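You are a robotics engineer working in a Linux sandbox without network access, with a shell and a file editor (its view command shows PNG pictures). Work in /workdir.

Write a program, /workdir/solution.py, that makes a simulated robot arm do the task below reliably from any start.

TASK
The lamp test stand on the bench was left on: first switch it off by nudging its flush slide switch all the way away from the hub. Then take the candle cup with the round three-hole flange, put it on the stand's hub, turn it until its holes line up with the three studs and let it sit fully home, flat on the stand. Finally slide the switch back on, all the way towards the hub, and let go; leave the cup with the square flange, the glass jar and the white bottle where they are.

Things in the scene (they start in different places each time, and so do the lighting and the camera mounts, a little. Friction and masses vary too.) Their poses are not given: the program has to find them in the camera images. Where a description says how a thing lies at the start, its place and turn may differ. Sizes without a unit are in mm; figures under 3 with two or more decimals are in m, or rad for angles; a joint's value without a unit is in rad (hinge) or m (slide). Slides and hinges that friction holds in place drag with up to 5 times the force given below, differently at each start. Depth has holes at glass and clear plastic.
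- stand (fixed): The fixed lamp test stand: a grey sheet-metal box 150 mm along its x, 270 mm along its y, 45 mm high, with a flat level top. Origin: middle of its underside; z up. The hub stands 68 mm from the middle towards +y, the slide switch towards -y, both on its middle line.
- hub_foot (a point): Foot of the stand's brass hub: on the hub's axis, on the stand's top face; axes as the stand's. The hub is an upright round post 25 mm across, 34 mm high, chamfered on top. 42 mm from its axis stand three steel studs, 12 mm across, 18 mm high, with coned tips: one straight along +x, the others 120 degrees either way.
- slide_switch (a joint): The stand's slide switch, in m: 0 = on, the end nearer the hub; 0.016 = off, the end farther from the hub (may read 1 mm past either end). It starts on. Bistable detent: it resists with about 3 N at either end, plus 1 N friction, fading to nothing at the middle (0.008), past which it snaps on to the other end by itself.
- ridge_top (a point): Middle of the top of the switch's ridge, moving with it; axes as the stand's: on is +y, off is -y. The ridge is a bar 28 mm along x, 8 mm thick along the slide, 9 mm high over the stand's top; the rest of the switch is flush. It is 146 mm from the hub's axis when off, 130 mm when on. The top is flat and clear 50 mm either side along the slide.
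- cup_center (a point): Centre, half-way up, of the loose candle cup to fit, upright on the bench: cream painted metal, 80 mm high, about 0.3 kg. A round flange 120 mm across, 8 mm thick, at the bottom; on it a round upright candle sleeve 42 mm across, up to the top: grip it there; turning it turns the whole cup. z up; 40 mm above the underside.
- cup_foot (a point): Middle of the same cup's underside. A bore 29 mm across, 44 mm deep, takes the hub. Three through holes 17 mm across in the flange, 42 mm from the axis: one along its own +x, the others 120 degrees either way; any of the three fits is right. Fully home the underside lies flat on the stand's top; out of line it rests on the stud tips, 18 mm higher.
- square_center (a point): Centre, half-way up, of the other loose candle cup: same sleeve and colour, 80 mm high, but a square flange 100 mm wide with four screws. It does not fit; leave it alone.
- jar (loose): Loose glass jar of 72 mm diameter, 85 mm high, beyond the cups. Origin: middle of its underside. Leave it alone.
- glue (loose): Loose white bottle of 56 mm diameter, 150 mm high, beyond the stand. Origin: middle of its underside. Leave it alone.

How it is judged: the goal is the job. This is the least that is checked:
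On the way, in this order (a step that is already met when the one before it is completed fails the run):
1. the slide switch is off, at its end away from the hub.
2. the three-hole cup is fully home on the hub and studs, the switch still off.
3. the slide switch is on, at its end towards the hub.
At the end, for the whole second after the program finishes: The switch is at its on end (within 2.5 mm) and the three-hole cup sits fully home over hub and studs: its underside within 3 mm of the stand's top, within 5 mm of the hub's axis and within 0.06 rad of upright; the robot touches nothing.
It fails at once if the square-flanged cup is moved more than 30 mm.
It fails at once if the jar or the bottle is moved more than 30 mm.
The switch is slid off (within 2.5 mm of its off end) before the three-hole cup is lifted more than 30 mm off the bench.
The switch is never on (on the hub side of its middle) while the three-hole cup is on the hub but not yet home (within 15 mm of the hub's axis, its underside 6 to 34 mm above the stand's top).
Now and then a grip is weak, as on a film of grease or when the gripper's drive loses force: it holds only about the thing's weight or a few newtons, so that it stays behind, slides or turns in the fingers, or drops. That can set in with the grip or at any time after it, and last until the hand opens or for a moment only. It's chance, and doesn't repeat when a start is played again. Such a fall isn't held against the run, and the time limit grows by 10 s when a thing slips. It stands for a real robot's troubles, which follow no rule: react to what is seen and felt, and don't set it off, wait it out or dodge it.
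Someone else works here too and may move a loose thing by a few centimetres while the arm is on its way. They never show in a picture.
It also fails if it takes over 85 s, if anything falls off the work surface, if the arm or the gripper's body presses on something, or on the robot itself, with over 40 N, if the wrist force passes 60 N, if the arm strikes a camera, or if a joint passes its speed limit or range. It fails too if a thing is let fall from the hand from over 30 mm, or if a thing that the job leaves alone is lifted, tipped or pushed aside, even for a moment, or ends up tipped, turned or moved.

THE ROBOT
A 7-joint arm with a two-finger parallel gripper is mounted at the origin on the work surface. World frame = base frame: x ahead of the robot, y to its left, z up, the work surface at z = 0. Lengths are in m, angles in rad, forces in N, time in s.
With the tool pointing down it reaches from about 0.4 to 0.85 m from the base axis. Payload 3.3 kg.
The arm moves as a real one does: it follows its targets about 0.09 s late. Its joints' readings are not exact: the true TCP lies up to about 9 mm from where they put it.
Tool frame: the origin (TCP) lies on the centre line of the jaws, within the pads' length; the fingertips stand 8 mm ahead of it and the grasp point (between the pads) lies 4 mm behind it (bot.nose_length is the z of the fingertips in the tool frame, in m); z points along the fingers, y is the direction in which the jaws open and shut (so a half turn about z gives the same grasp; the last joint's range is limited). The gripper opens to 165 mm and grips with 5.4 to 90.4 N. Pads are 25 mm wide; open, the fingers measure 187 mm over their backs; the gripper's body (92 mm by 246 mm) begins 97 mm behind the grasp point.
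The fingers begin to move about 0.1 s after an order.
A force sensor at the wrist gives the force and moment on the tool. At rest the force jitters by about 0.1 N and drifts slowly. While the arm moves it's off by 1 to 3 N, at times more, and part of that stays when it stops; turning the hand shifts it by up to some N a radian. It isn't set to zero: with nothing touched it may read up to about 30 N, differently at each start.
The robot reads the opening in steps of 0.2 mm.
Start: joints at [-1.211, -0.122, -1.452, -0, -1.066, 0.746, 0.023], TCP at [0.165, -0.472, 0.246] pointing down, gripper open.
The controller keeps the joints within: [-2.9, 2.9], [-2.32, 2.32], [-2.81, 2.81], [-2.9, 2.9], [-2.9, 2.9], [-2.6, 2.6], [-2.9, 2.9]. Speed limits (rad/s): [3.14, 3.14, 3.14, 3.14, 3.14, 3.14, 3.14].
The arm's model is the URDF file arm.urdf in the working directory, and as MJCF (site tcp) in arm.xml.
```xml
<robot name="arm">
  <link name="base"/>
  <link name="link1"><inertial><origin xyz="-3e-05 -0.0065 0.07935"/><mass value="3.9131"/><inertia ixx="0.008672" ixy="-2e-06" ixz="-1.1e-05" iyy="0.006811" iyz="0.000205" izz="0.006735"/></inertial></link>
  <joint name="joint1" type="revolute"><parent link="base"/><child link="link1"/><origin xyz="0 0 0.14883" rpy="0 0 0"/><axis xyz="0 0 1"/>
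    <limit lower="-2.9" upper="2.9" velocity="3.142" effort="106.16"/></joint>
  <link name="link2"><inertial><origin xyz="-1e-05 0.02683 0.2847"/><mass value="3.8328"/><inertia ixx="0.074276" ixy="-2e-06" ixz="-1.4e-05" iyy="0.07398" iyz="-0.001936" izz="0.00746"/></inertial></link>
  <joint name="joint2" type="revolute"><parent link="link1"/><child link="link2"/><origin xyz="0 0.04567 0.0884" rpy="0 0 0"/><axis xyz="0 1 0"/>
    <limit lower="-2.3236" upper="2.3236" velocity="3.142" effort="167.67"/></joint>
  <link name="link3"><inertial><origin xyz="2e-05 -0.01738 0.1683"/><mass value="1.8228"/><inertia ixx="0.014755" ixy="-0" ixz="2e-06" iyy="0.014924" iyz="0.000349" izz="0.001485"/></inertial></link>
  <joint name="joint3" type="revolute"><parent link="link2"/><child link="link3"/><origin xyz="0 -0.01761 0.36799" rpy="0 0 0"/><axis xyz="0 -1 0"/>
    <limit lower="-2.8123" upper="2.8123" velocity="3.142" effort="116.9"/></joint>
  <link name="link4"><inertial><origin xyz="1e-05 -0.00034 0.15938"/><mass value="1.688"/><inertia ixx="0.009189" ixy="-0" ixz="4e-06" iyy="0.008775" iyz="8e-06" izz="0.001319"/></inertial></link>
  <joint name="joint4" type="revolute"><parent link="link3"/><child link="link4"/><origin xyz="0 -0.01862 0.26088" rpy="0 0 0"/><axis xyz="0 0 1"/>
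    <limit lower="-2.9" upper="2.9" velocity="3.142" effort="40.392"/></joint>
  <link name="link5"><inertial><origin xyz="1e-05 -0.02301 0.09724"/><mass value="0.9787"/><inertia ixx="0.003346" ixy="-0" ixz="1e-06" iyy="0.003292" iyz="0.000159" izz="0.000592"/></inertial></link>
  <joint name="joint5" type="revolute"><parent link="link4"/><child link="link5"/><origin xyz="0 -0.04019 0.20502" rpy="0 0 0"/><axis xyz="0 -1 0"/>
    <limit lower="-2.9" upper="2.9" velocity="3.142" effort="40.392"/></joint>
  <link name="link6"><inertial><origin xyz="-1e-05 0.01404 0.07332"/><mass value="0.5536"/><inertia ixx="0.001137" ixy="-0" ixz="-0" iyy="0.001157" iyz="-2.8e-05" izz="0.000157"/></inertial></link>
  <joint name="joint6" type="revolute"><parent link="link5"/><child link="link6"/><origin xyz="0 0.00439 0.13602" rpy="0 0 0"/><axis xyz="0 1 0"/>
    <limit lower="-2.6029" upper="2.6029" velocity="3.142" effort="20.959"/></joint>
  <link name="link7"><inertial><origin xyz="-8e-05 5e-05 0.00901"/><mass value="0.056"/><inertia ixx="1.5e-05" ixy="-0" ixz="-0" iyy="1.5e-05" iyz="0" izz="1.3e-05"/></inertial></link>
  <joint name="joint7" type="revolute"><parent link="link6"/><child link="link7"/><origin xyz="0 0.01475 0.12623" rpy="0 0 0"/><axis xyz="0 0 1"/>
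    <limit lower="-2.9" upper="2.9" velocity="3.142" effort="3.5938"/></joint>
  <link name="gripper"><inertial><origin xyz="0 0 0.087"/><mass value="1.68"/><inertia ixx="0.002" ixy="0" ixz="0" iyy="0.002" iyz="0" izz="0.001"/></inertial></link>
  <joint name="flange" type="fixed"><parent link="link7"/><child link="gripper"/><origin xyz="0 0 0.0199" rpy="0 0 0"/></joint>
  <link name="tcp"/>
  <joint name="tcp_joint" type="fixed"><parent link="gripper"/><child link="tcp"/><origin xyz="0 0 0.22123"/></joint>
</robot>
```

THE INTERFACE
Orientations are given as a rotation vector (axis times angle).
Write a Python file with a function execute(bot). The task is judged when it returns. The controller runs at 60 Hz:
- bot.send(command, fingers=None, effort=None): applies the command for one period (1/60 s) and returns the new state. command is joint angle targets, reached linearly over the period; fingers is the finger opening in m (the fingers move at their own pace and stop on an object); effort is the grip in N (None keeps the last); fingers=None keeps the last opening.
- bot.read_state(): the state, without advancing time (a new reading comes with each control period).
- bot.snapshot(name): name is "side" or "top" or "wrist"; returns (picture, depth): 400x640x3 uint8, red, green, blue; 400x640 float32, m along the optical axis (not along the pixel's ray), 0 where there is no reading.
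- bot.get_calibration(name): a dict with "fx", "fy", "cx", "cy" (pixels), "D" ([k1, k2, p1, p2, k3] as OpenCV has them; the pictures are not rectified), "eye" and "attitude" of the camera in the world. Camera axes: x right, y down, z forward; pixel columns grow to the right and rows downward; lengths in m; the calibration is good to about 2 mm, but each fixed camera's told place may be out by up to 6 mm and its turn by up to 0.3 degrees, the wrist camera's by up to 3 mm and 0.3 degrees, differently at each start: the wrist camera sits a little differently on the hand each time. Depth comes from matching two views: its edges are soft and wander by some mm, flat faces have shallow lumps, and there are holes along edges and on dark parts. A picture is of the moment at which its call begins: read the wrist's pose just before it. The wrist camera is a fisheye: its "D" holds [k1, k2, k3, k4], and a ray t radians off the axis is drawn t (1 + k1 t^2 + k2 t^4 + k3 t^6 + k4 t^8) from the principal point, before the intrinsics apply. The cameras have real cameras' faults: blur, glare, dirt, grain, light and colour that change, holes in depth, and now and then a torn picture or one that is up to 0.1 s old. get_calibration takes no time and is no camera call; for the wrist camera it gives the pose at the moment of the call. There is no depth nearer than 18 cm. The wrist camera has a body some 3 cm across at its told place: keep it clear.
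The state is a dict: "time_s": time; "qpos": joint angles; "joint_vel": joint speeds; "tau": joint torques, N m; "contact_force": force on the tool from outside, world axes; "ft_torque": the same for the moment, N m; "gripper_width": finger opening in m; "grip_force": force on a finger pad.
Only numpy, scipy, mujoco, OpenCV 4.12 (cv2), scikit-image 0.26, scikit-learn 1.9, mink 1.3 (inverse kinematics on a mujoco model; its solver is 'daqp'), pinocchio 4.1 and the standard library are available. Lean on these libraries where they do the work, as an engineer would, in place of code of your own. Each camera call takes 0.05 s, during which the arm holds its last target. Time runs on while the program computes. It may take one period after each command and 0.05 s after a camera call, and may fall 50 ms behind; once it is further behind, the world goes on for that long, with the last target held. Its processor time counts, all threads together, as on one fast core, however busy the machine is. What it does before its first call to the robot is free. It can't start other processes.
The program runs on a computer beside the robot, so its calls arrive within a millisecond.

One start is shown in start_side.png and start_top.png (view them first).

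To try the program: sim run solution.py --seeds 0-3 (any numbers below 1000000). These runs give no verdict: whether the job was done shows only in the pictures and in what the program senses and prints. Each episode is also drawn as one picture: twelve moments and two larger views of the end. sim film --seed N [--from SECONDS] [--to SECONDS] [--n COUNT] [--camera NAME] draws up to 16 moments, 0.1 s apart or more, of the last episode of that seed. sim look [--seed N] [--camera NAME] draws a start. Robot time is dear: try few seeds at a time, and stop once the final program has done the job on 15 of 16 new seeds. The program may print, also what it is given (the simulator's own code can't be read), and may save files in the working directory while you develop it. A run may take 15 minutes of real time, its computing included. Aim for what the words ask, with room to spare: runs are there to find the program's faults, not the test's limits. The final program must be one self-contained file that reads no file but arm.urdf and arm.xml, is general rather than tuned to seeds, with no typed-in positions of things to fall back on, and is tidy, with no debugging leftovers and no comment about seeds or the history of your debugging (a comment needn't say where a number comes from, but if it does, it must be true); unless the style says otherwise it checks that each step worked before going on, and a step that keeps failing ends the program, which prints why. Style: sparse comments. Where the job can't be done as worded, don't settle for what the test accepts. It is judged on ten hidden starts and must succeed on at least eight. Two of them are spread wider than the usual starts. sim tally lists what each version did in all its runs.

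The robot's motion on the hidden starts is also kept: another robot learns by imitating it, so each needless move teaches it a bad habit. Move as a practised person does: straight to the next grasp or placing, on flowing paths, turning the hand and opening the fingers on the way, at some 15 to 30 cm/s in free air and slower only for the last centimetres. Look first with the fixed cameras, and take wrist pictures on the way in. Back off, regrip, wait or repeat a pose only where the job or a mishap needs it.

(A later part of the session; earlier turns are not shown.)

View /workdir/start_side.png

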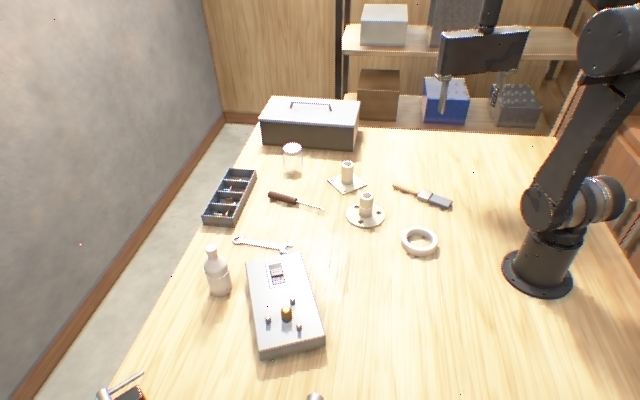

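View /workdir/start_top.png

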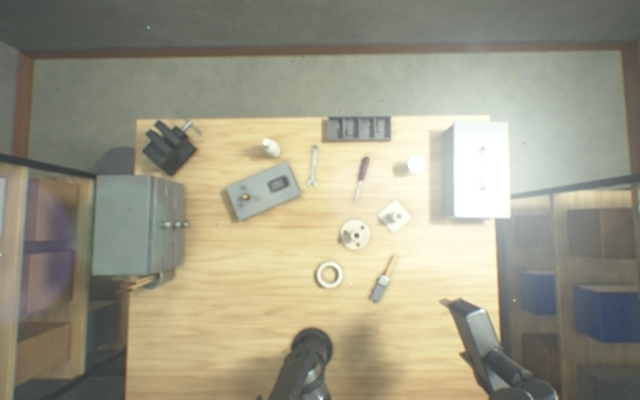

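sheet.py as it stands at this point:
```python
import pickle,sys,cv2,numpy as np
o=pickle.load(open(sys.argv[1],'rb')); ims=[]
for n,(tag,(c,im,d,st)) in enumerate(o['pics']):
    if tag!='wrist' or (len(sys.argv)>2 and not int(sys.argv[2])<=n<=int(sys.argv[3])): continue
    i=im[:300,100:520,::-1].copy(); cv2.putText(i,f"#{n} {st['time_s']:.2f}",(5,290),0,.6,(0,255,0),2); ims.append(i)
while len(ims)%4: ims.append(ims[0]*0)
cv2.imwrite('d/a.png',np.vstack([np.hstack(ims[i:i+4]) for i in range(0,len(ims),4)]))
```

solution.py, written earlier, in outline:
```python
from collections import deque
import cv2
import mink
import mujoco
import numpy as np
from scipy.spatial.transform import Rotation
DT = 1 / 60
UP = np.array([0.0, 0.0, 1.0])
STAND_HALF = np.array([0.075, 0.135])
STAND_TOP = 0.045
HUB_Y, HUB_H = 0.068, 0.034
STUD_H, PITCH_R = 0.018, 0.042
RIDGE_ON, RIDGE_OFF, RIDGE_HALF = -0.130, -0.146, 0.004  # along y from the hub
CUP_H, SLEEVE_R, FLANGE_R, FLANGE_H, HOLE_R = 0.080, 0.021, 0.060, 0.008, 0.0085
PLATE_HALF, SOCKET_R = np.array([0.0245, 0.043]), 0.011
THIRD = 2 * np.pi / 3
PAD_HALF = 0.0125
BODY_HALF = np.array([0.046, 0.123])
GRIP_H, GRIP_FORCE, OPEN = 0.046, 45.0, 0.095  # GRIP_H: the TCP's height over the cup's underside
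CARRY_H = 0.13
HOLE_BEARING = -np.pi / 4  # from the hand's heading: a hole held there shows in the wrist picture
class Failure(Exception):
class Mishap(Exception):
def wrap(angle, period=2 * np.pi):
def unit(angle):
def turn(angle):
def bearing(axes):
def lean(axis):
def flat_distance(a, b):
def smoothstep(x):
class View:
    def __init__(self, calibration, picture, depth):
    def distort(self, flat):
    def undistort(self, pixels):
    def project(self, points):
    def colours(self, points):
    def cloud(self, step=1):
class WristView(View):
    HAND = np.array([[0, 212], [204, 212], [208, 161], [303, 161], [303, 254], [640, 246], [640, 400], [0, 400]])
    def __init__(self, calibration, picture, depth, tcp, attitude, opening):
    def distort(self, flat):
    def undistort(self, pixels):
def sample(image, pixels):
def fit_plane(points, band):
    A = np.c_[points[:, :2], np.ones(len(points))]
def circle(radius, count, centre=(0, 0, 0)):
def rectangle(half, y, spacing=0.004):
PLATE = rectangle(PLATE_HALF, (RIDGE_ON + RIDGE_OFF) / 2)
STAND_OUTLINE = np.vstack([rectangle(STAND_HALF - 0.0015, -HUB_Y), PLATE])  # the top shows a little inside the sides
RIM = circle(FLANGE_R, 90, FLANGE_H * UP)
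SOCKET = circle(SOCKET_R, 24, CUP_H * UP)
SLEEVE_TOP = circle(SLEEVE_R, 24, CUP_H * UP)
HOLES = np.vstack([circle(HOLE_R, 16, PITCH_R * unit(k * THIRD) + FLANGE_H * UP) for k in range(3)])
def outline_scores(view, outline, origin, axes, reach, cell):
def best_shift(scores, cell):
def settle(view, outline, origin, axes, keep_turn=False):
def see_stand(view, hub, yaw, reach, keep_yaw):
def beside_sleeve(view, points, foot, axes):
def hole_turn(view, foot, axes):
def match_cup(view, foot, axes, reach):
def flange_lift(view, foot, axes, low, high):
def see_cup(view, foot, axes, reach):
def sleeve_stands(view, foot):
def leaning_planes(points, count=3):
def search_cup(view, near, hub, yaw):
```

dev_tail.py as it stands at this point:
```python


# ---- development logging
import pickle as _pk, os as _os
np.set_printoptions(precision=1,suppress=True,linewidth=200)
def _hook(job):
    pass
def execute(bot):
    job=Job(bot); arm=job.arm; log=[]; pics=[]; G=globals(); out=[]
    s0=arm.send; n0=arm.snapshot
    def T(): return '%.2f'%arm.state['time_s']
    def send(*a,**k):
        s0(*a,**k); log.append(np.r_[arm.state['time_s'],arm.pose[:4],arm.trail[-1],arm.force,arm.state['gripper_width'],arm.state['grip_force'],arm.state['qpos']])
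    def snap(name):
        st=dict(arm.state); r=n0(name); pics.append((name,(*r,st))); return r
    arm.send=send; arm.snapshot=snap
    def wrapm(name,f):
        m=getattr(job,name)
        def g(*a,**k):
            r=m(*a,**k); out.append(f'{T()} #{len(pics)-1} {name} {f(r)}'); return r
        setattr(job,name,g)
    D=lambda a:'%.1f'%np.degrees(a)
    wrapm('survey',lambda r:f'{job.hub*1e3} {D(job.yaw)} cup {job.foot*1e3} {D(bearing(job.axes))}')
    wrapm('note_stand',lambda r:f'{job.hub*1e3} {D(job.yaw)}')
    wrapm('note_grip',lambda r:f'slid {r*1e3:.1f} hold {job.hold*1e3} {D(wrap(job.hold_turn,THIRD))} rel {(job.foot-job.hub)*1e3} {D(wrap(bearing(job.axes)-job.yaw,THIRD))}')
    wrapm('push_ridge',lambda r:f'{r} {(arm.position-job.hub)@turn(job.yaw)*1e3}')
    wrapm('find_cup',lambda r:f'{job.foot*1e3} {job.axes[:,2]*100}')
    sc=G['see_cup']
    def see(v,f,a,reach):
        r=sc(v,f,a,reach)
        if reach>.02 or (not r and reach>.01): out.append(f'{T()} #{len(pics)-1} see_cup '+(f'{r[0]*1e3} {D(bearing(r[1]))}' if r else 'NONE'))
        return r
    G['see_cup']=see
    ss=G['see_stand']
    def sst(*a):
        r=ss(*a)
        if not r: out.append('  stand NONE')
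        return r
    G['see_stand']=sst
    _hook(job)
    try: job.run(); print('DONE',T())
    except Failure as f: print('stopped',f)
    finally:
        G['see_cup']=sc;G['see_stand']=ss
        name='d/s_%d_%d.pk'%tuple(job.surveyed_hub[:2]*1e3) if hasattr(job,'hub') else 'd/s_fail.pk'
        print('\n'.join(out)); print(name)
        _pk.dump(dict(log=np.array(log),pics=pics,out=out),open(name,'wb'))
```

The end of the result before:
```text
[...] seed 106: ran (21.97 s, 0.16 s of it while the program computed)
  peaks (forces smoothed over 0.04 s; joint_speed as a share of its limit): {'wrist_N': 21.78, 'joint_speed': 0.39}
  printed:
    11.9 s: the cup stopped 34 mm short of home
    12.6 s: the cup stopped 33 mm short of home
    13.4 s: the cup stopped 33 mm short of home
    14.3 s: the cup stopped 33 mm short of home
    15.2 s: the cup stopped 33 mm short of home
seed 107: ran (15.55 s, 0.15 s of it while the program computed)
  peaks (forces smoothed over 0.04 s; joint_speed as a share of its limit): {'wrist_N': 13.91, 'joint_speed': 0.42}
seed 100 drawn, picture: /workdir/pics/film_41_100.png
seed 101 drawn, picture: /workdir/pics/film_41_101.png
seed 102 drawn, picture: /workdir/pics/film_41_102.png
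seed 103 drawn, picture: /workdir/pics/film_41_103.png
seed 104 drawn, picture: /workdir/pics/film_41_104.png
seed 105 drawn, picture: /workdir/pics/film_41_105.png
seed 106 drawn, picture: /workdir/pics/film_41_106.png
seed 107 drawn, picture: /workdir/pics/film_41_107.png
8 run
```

```bash
cd /workdir; cat > ends.py <<'E'
import sys,cv2,numpy as np
ims=[]
for f in sys.argv[1:]:
    i=cv2.resize(cv2.imread(f)[765:965,205:385],None,fx=2.7,fy=2.7,interpolation=cv2.INTER_CUBIC); cv2.putText(i,f[-7:-4],(5,25),0,.8,(0,255,0),2); ims.append(i)
while len(ims)%4: ims.append(ims[0]*0)
cv2.imwrite('d/e.png',np.vstack([np.hstack(ims[i:i+4]) for i in range(0,len(ims),4)]))
E
python ends.py pics/film_41_10?.png; sed -i "s/if hasattr(job,'hub')/if job.hub is not None/" dev_tail.py; cat solution.py dev_tail.py > dev.py; sim run dev.py --seeds 106 | tee d/out.txt; python sheet.py $(grep -o 'd/s_.*pk' d/out.txt) 2 17
```

View /workdir/d/e.png

View /workdir/d/a.png

```text
seed 106: ran (22.02 s, 0.17 s of it while the program computed)
  peaks (forces smoothed over 0.04 s; joint_speed as a share of its limit): {'wrist_N': 23.24, 'joint_speed': 0.41}
  printed:
    11.9 s: the cup stopped 33 mm short of home
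    12.7 s: the cup stopped 33 mm short of home
    13.5 s: the cup stopped 33 mm short of home
    14.4 s: the cup stopped 33 mm short of home
    15.3 s: the cup stopped 33 mm short of home
    DONE 20.73
    0.10 #1 survey [568.4 294.   45. ] -2.0 cup [ 534. -286.    0.] 54.0
    2.92 #2 note_stand [573.2 299.7  52.2] -2.0
    3.21 #3 note_stand [573.6 300.   52.3] -2.4
    3.51 #4 note_stand [572.8 298.5  52.4] -2.3
    4.84 #5 note_stand [573.1 300.3  52.4] -1.9
    4.84 #5 push_ridge True [  -0.2 -129.5   10.2]
    6.74 #6 see_cup [ 539.7 -279.6    7.5] 53.2
    7.01 #7 see_cup [ 540.3 -280.2    7.5] 53.6
    7.22 #8 see_cup [ 540.8 -280.7    7.5] 53.1
    8.19 #9 note_grip slid 0.2 hold [  1.2   1.3 -46.2] -44.2 rel [ -30.5 -580.2  -45.2] 55.8
    8.66 #10 note_grip slid 0.2 hold [  0.9   1.4 -46.4] -44.1 rel [ -33.9 -578.5  -19. ] 57.8
    10.79 #11 note_grip slid 3.4 hold [  0.8   1.3 -49.8] -41.9 rel [ -5.8 -83.4  83.5] -7.2
    11.31 #12 note_grip slid 0.1 hold [  1.    1.3 -49.9] -41.8 rel [-0.2  1.4 54.9] -1.1
    11.31 #12 note_stand [578.  303.4  52.5] -1.9
    11.94 #13 note_grip slid 0.3 hold [  0.2   1.1 -50.1] -41.7 rel [ 1.1  0.4 33.2] 0.0
    11.94 #13 note_stand [578.7 303.7  52.7] -1.9
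    12.69 #14 note_grip slid 0.3 hold [ -0.1   1.1 -50.4] -41.5 rel [ 1.1  0.4 32.7] -0.1
    12.69 #14 note_stand [578.7 303.6  52.7] -1.9
    13.49 #15 note_grip slid -0.2 hold [  0.1   1.1 -50.2] -41.6 rel [-2.3  2.9 32.7] -0.2
    13.49 #15 note_stand [579.3 303.6  52.7] -1.9
    14.38 #16 note_grip slid -0.2 hold [  0.5   1.2 -50. ] -41.5 rel [ 1.9 -5.6 33.4] 0.1
    14.38 #16 note_stand [579.  303.5  52.7] -1.9
    15.29 #17 note_grip slid 0.3 hold [ -0.1   1.  -50.3] -41.8 rel [ 4.5  7.2 32.8] -0.2
    15.29 #17 note_stand [580.6 303.6  52.7] -1.9
    17.07 #18 note_grip slid -0.6 hold [  0.9   1.2 -49.7] -42.3 rel [-8.3 -1.4 -0.3] -0.5
    17.07 #18 note_stand [578.6 301.1  52.7] -1.9
    19.98 #19 push_ridge True [   0.1 -148.4    9.5]
    d/s_568_293.pk
seed 106 drawn, picture: /workdir/pics/film_42_106.png
1 run
```

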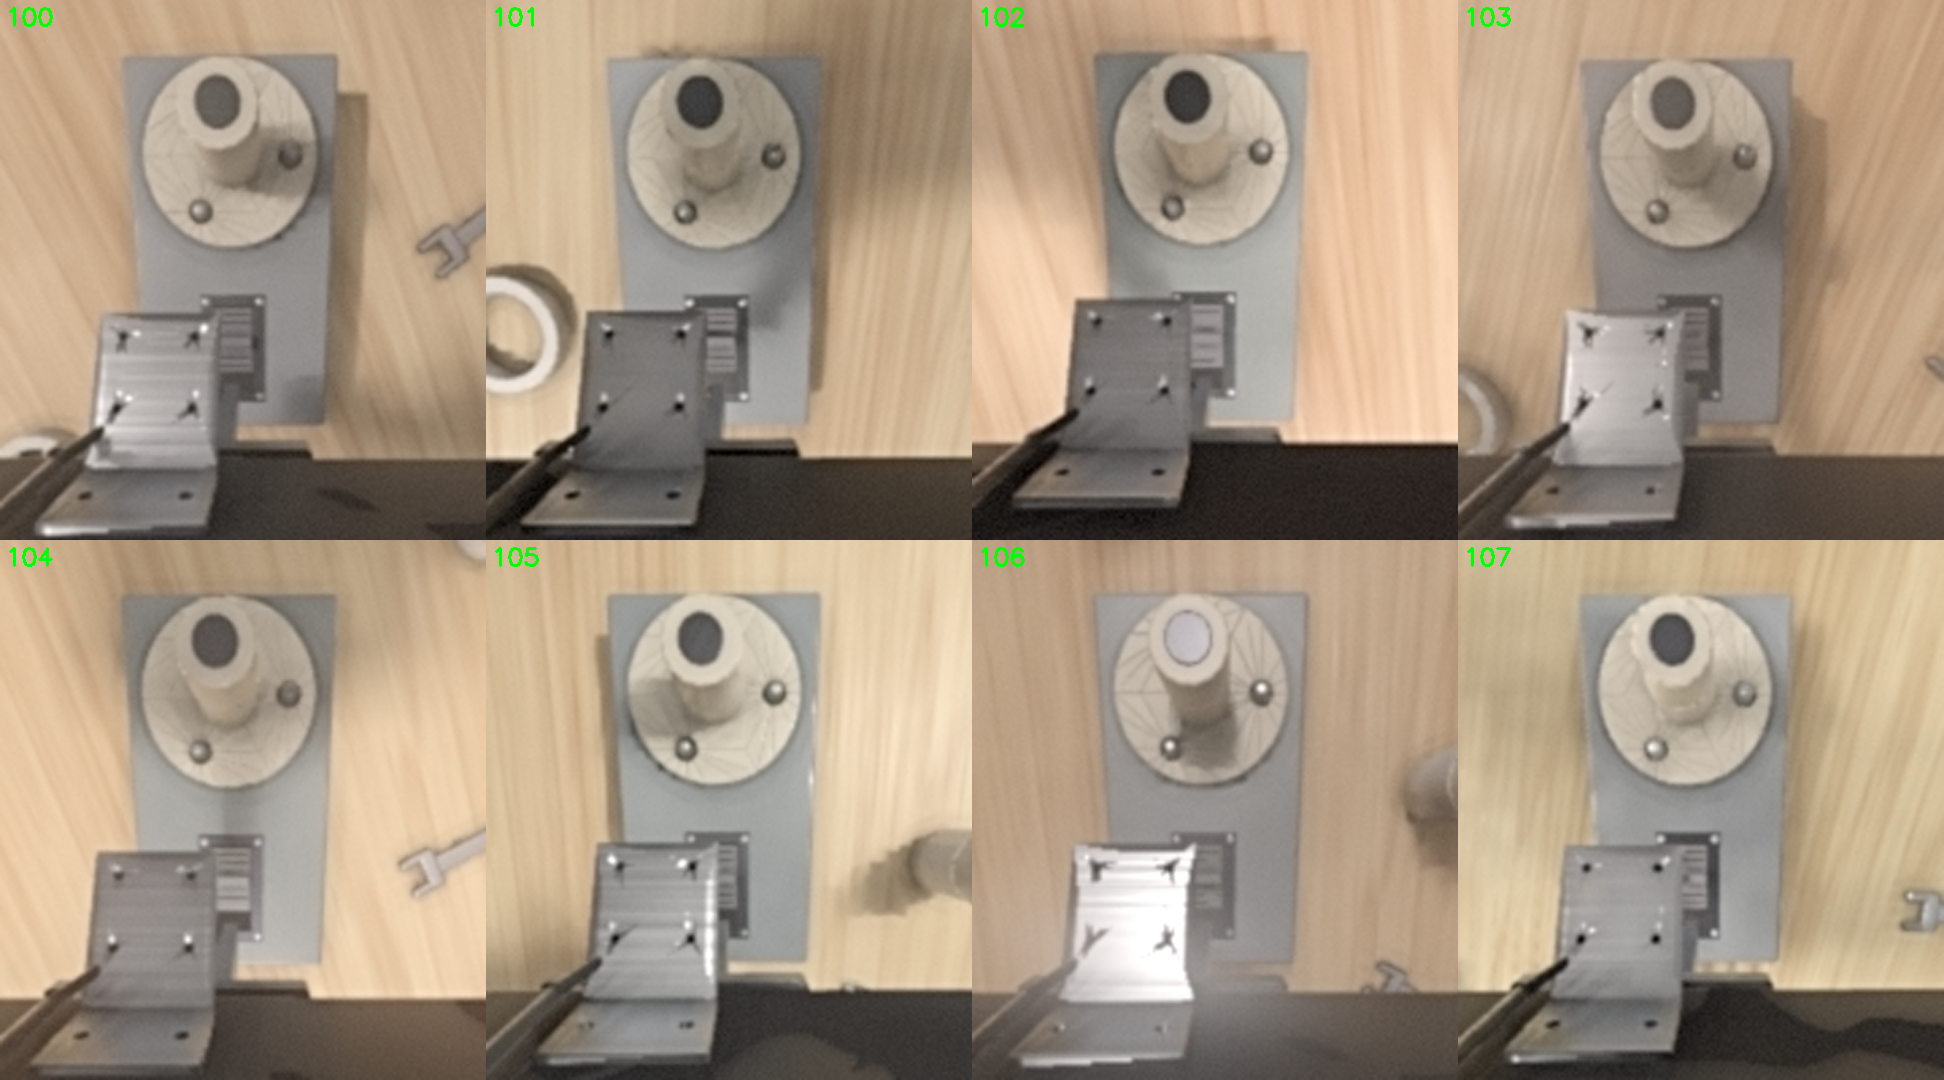

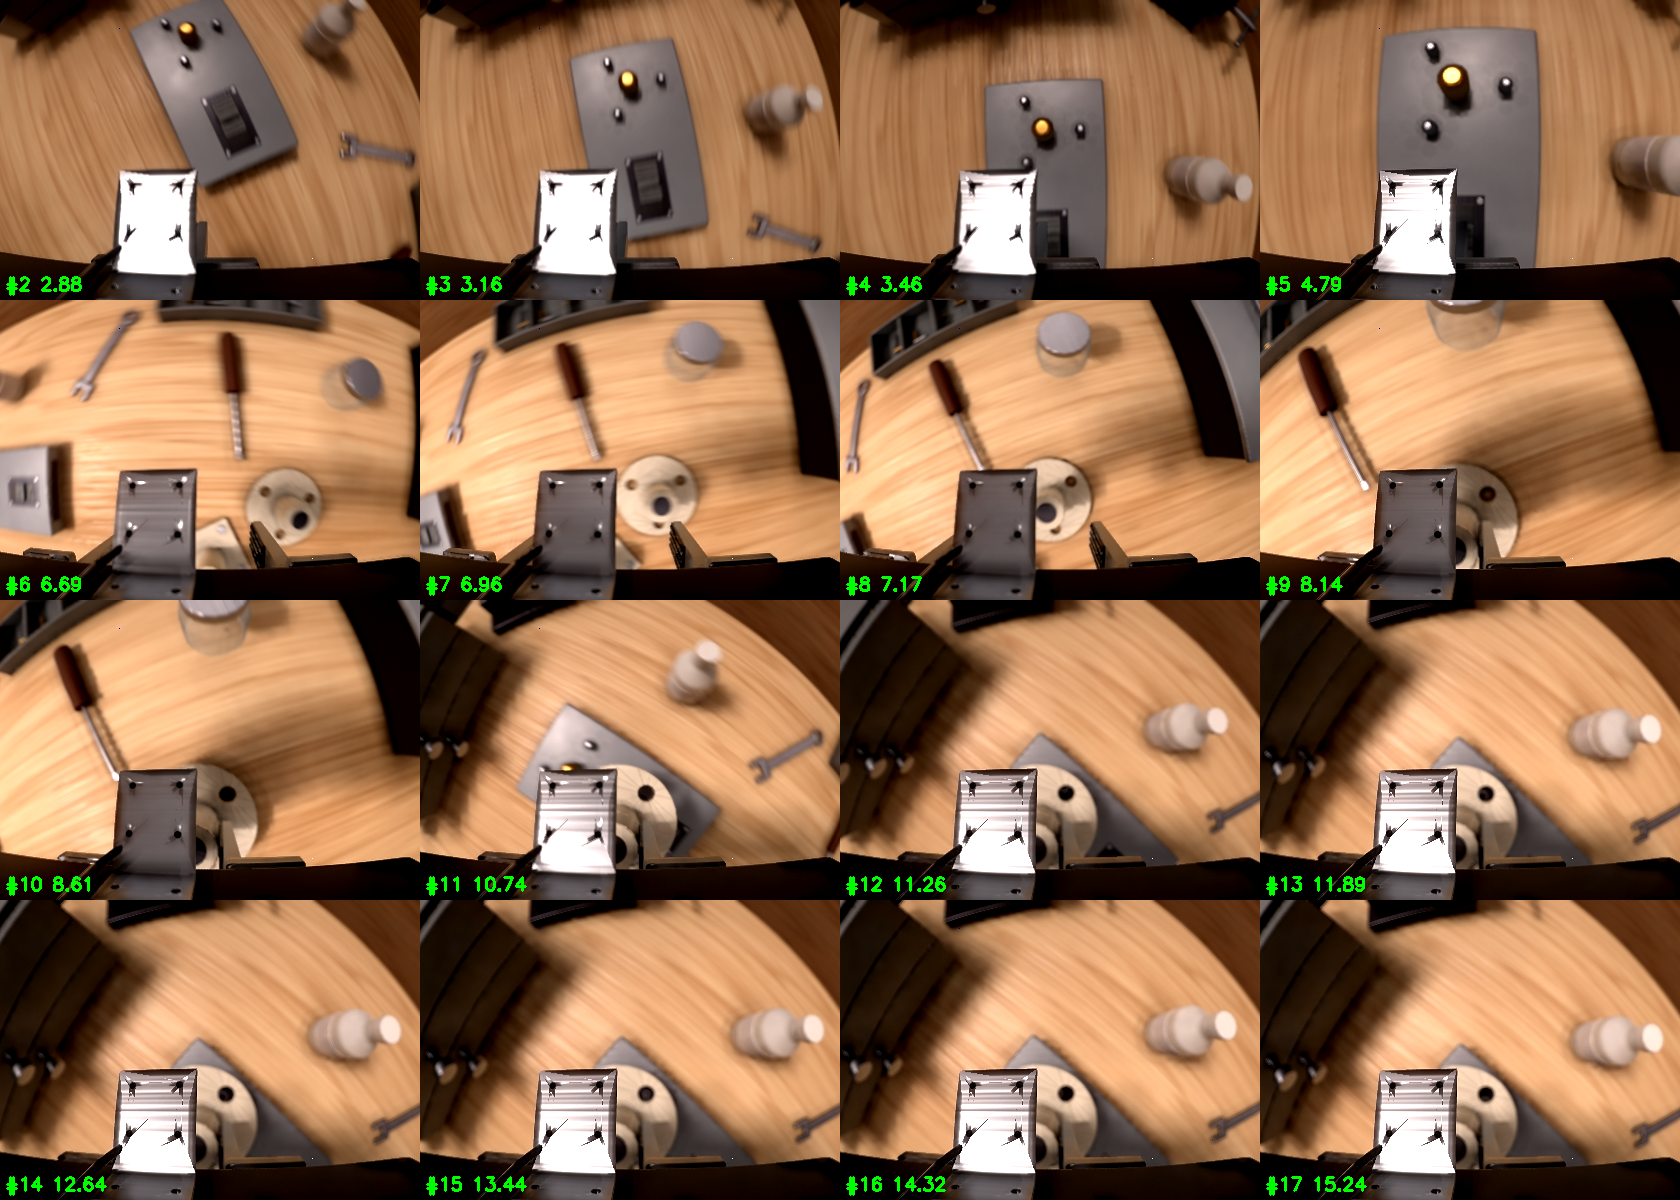

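```bash
cd /workdir; cat > v10.py <<'E'
from solution import *
import pickle,glob,re,copy
np.set_printoptions(precision=1,suppress=True,linewidth=200,sign=' ')
m=mujoco.MjModel.from_xml_path('arm.xml');d=mujoco.MjData(m)
def WV(raw):
    d.qpos[:]=raw[3]['qpos'];mujoco.mj_kinematics(m,d)
    return WristView(*raw[:3],d.site_xpos[0].copy(),d.site_xmat[0].reshape(3,3).copy(),raw[3]['gripper_width'])
def tint(v,k):
    w=copy.copy(v); p=v.picture.astype(np.float32)+20; g=p.mean(-1,keepdims=True)
    w.picture=p/g*120*(g/120)**k; return w
for f in sorted(glob.glob('d/s_*.pk')):
    o=pickle.load(open(f,'rb')); ns=[l for l in o['out'] if 'note_stand' in l]
    P=lambda l:(int(re.search(r'#(\d+)',l)[1]),np.array(re.search(r'\[(.*)\]',l)[1].split(),float)/1e3,np.radians(float(l.split()[-1])))
    _,hub,yaw=P(ns[3]); print(f)
    for l in ns[:4]+ns[4:6]+ns[-1:]:
        n=P(l)[0]; v=WV(o['pics'][n][1]); out=f'{n:3d}'
        for w in (v,tint(v,.3),tint(v,.15),tint(v,0)):
            r=see_stand(w,hub,yaw,.01 if n>5 else .03,n>5); out+='  '+(f'{((r[0]-hub)@turn(yaw))[0]*1e3:5.1f}{((r[0]-hub)@turn(yaw))[1]*1e3:5.1f}{np.degrees(r[1]-yaw):5.1f}' if r else ' '*11+'None')
        if l is ns[-1]:
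            g=[x for x in o['out'] if f'#{n} note_grip' in x]
            if g:
                h=np.array(re.search(r'hold \[(.*?)\]',g[0])[1].split(),float)/1e3
                out+=f'  cup {((v.tcp+turn(v.heading)@h-hub)@turn(yaw))*1e3}'
        print(out)
E
python v10.py
```

```text
d/s_446_161.pk
  2   -3.2 -0.3  0.5   -3.0 -0.6  0.6   -2.9 -0.6  0.6   -2.8 -0.6  0.6
  3   -2.0  1.8 -0.1   -1.3  1.1  0.1   -1.1  1.0  0.1   -1.0  0.9  0.2
  4   -2.0  1.6 -0.2   -1.0  1.0 -0.0   -0.8  0.9 -0.0   -0.8  0.9  0.1
  5    0.0 -0.1 -0.0    0.3 -0.2 -0.2    0.4 -0.3 -0.3    0.4 -0.3 -0.3
 12   -2.7  2.6 -0.0   -0.4  2.3 -0.0   -0.4  2.2 -0.0   -0.3  2.0 -0.0  cup [-0.3  1.6 55.4]
 12   -2.7  2.6 -0.0   -0.4  2.3 -0.0   -0.4  2.2 -0.0   -0.3  2.0 -0.0  cup [-0.3  1.6 55.4]
d/s_482_121.pk
  2   -4.5 -0.1  1.0   -3.2  0.6  0.4   -3.2  0.7  0.4   -3.2  0.9  0.3
  3   -1.7  0.5  0.1   -2.3  0.8  0.2   -2.3  0.9  0.2   -2.3  1.0  0.1
  4   -1.2  1.0  0.1   -1.5  0.9  0.1   -1.6  0.9  0.0   -1.6  0.9 -0.0
  5   -0.0 -0.0 -0.0   -0.1  0.2 -0.1   -0.1  0.2 -0.1   -0.1  0.2 -0.1
  5   -0.0 -0.0 -0.0   -0.1  0.2 -0.1   -0.1  0.2 -0.1   -0.1  0.2 -0.1
d/s_485_277.pk
  2   -2.1  0.1  0.4   -2.1 -1.0  0.4   -2.2 -1.5  0.4   -2.1 -2.6  0.3
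  3   -1.0  1.0 -0.1   -1.2  0.2 -0.0   -1.2  0.1 -0.1   -1.1 -0.0  0.0
  4   -1.1  1.1 -0.0   -1.0  0.6 -0.1   -1.1  0.5 -0.1   -1.1  0.4 -0.0
  5   -0.0 -0.0 -0.0    0.1 -0.2 -0.1    0.0 -0.3 -0.1   -0.0 -0.4 -0.1
 23   -0.2  3.2  0.0   -0.3  2.7 -0.0   -0.4  2.6 -0.0   -0.4  2.4 -0.0
 24    0.3  3.3 -0.0    0.2  3.0 -0.0    0.2  2.9 -0.0    0.2  2.8 -0.0  cup [-0.6  2.8  0.1]
 24    0.3  3.3 -0.0    0.2  3.0 -0.0    0.2  2.9 -0.0    0.2  2.8 -0.0  cup [-0.6  2.8  0.1]
d/s_554_303.pk
  2   -2.3 -0.8  0.6   -2.0 -1.6  0.7   -1.7 -2.4  0.7   -1.5 -3.2  0.9
  3   -1.4  0.4  0.3   -1.2 -0.2  0.4   -1.1 -0.4  0.5   -1.0 -0.7  0.7
  4   -1.4  0.4  0.2   -1.0 -0.0  0.4   -0.8 -0.2  0.4   -0.7 -0.2  0.5
  5   -0.0 -0.0 -0.0    0.1 -0.2  0.2    0.2 -0.2  0.3    0.3 -0.3  0.3
 15             None             None             None             None
 16             None             None             None             None  cup [-2.   1.   0.3]
 16             None             None             None             None  cup [-2.   1.   0.3]
d/s_567_153.pk
  2   -1.9  1.0  0.3   -2.2 -0.6  0.5   -2.3 -0.7  0.5   -2.3 -0.7  0.5
  3   -2.3  1.0 -0.2   -1.7  1.2  0.1   -1.8  1.2  0.3   -1.8  1.0  0.3
  4   -1.4  0.6 -0.4   -1.4  0.3 -0.0   -1.5  0.3  0.1   -1.5  0.3  0.2
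  5   -0.0 -0.0 -0.0   -0.2 -0.3 -0.0   -0.3 -0.4 -0.0   -0.4 -0.5 -0.1
 18   -1.4  0.9 -0.0    0.5  0.8 -0.0    0.1  0.7 -0.0   -0.1  0.6  0.0
 19   -1.2 -0.1 -0.0   -0.1  2.0 -0.0    0.3  2.0 -0.0    0.3  1.9  0.0  cup [-0.3  1.8  0.9]
 19   -1.2 -0.1 -0.0   -0.1  2.0 -0.0    0.3  2.0 -0.0    0.3  1.9  0.0  cup [-0.3  1.8  0.9]
d/s_568_293.pk
  2    0.1 -0.6 -0.1   -1.1 -2.3  0.1   -1.6 -2.8  0.2   -1.7 -3.1  0.1
  3    0.5 -0.2 -0.5   -0.7 -0.4 -0.3   -1.1 -0.9 -0.3   -1.1 -1.2 -0.4
  4   -0.2 -1.8 -0.4   -1.1 -0.2 -0.3   -1.3 -0.0 -0.3   -1.4 -0.1 -0.4
  5    0.0 -0.0  0.0    0.0 -0.4 -0.2   -0.1 -0.5 -0.3   -0.2 -0.6 -0.4
 12    4.7  3.2 -0.0   -0.8  1.8 -0.0   -0.8  1.7 -0.0   -0.9  1.7 -0.0
 13    5.5  3.5  0.0   -0.4  2.0 -0.0   -0.4  1.8 -0.0   -0.5  1.7 -0.0
 18    5.4  1.4  0.0   -0.2  2.0 -0.0   -0.2  1.9 -0.0   -0.2  1.9 -0.0  cup [-0.9  1.9  0.1]
d/s_595_268.pk
  2   -2.3  2.2  1.0   -1.5  1.1  0.8   -1.4  0.8  0.7   -1.3  0.6  0.6
  3   -1.4  1.6  0.5   -0.9  1.0  0.6   -0.9  0.8  0.7   -0.8  0.7  0.7
  4   -1.4  1.1  0.2   -0.9  0.6  0.5   -1.0  0.4  0.6   -1.0  0.3  0.6
  5   -0.0  0.0  0.1    0.5 -0.5  0.5    0.4 -0.6  0.6    0.4 -0.8  0.5
 18   -0.3  5.4  0.0    0.6  5.1  0.0    0.7  4.9  0.0    0.7  4.8  0.0
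 19   -0.4  5.3  0.0    0.3  5.1  0.0    0.7  5.0  0.0    0.8  4.9  0.0  cup [ 0.   4.4 -0.1]
 19   -0.4  5.3  0.0    0.3  5.1  0.0    0.7  5.0  0.0    0.8  4.9  0.0  cup [ 0.   4.4 -0.1]
d/s_626_167.pk
  2   -2.0  0.7  0.4   -2.4 -0.7  0.4   -2.6 -0.7  0.4   -2.6 -0.8  0.4
  3   -1.2  1.1 -0.0   -1.5  1.2  0.0   -1.5  1.1  0.0   -1.6  1.1  0.0
  4   -0.8  0.6 -0.2   -1.2  0.8 -0.0   -1.3  0.9 -0.0   -1.3  1.0 -0.0
  5   -0.0  0.0 -0.0   -0.2  0.1 -0.0   -0.3  0.1 -0.0   -0.3  0.1 -0.0
 23   -0.1  1.1  0.0   -0.3  2.9 -0.0   -0.4  3.0 -0.0   -0.4  3.0 -0.0
 24    0.3  1.9  0.0    0.3  3.2 -0.0    0.2  3.2 -0.0    0.2  3.3 -0.0  cup [-0.5  2.3  0.4]
 24    0.3  1.9  0.0    0.3  3.2 -0.0    0.2  3.2 -0.0    0.2  3.3 -0.0  cup [-0.5  2.3  0.4]
d/s_650_260.pk
  2   -1.0 -0.1  1.2    0.1 -1.0  0.9    0.4 -1.3  0.8    0.4 -1.5  0.7
  3   -1.0  0.7  0.5   -0.3 -0.2  0.6   -0.1 -0.5  0.6    0.0 -0.7  0.5
  4   -1.6  0.9  0.3   -1.3  0.1  0.4   -1.3 -0.3  0.5   -1.2 -0.7  0.4
  5   -0.0  0.0  0.0    0.1 -0.6  0.5    0.3 -0.8  0.5    0.5 -1.0  0.3
 12    0.9  2.0 -0.0    1.2  1.5  0.0    1.2  1.2  0.0    1.1  1.0  0.0
 13    0.8  2.1  0.0    1.3  1.6  0.0    1.3  1.2  0.0    1.3  0.9  0.0
 20    0.4  2.3  0.0    1.1  1.8  0.0    1.2  1.5  0.0    1.2  1.3  0.0  cup [ 0.6  1.5 -0. ]
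```

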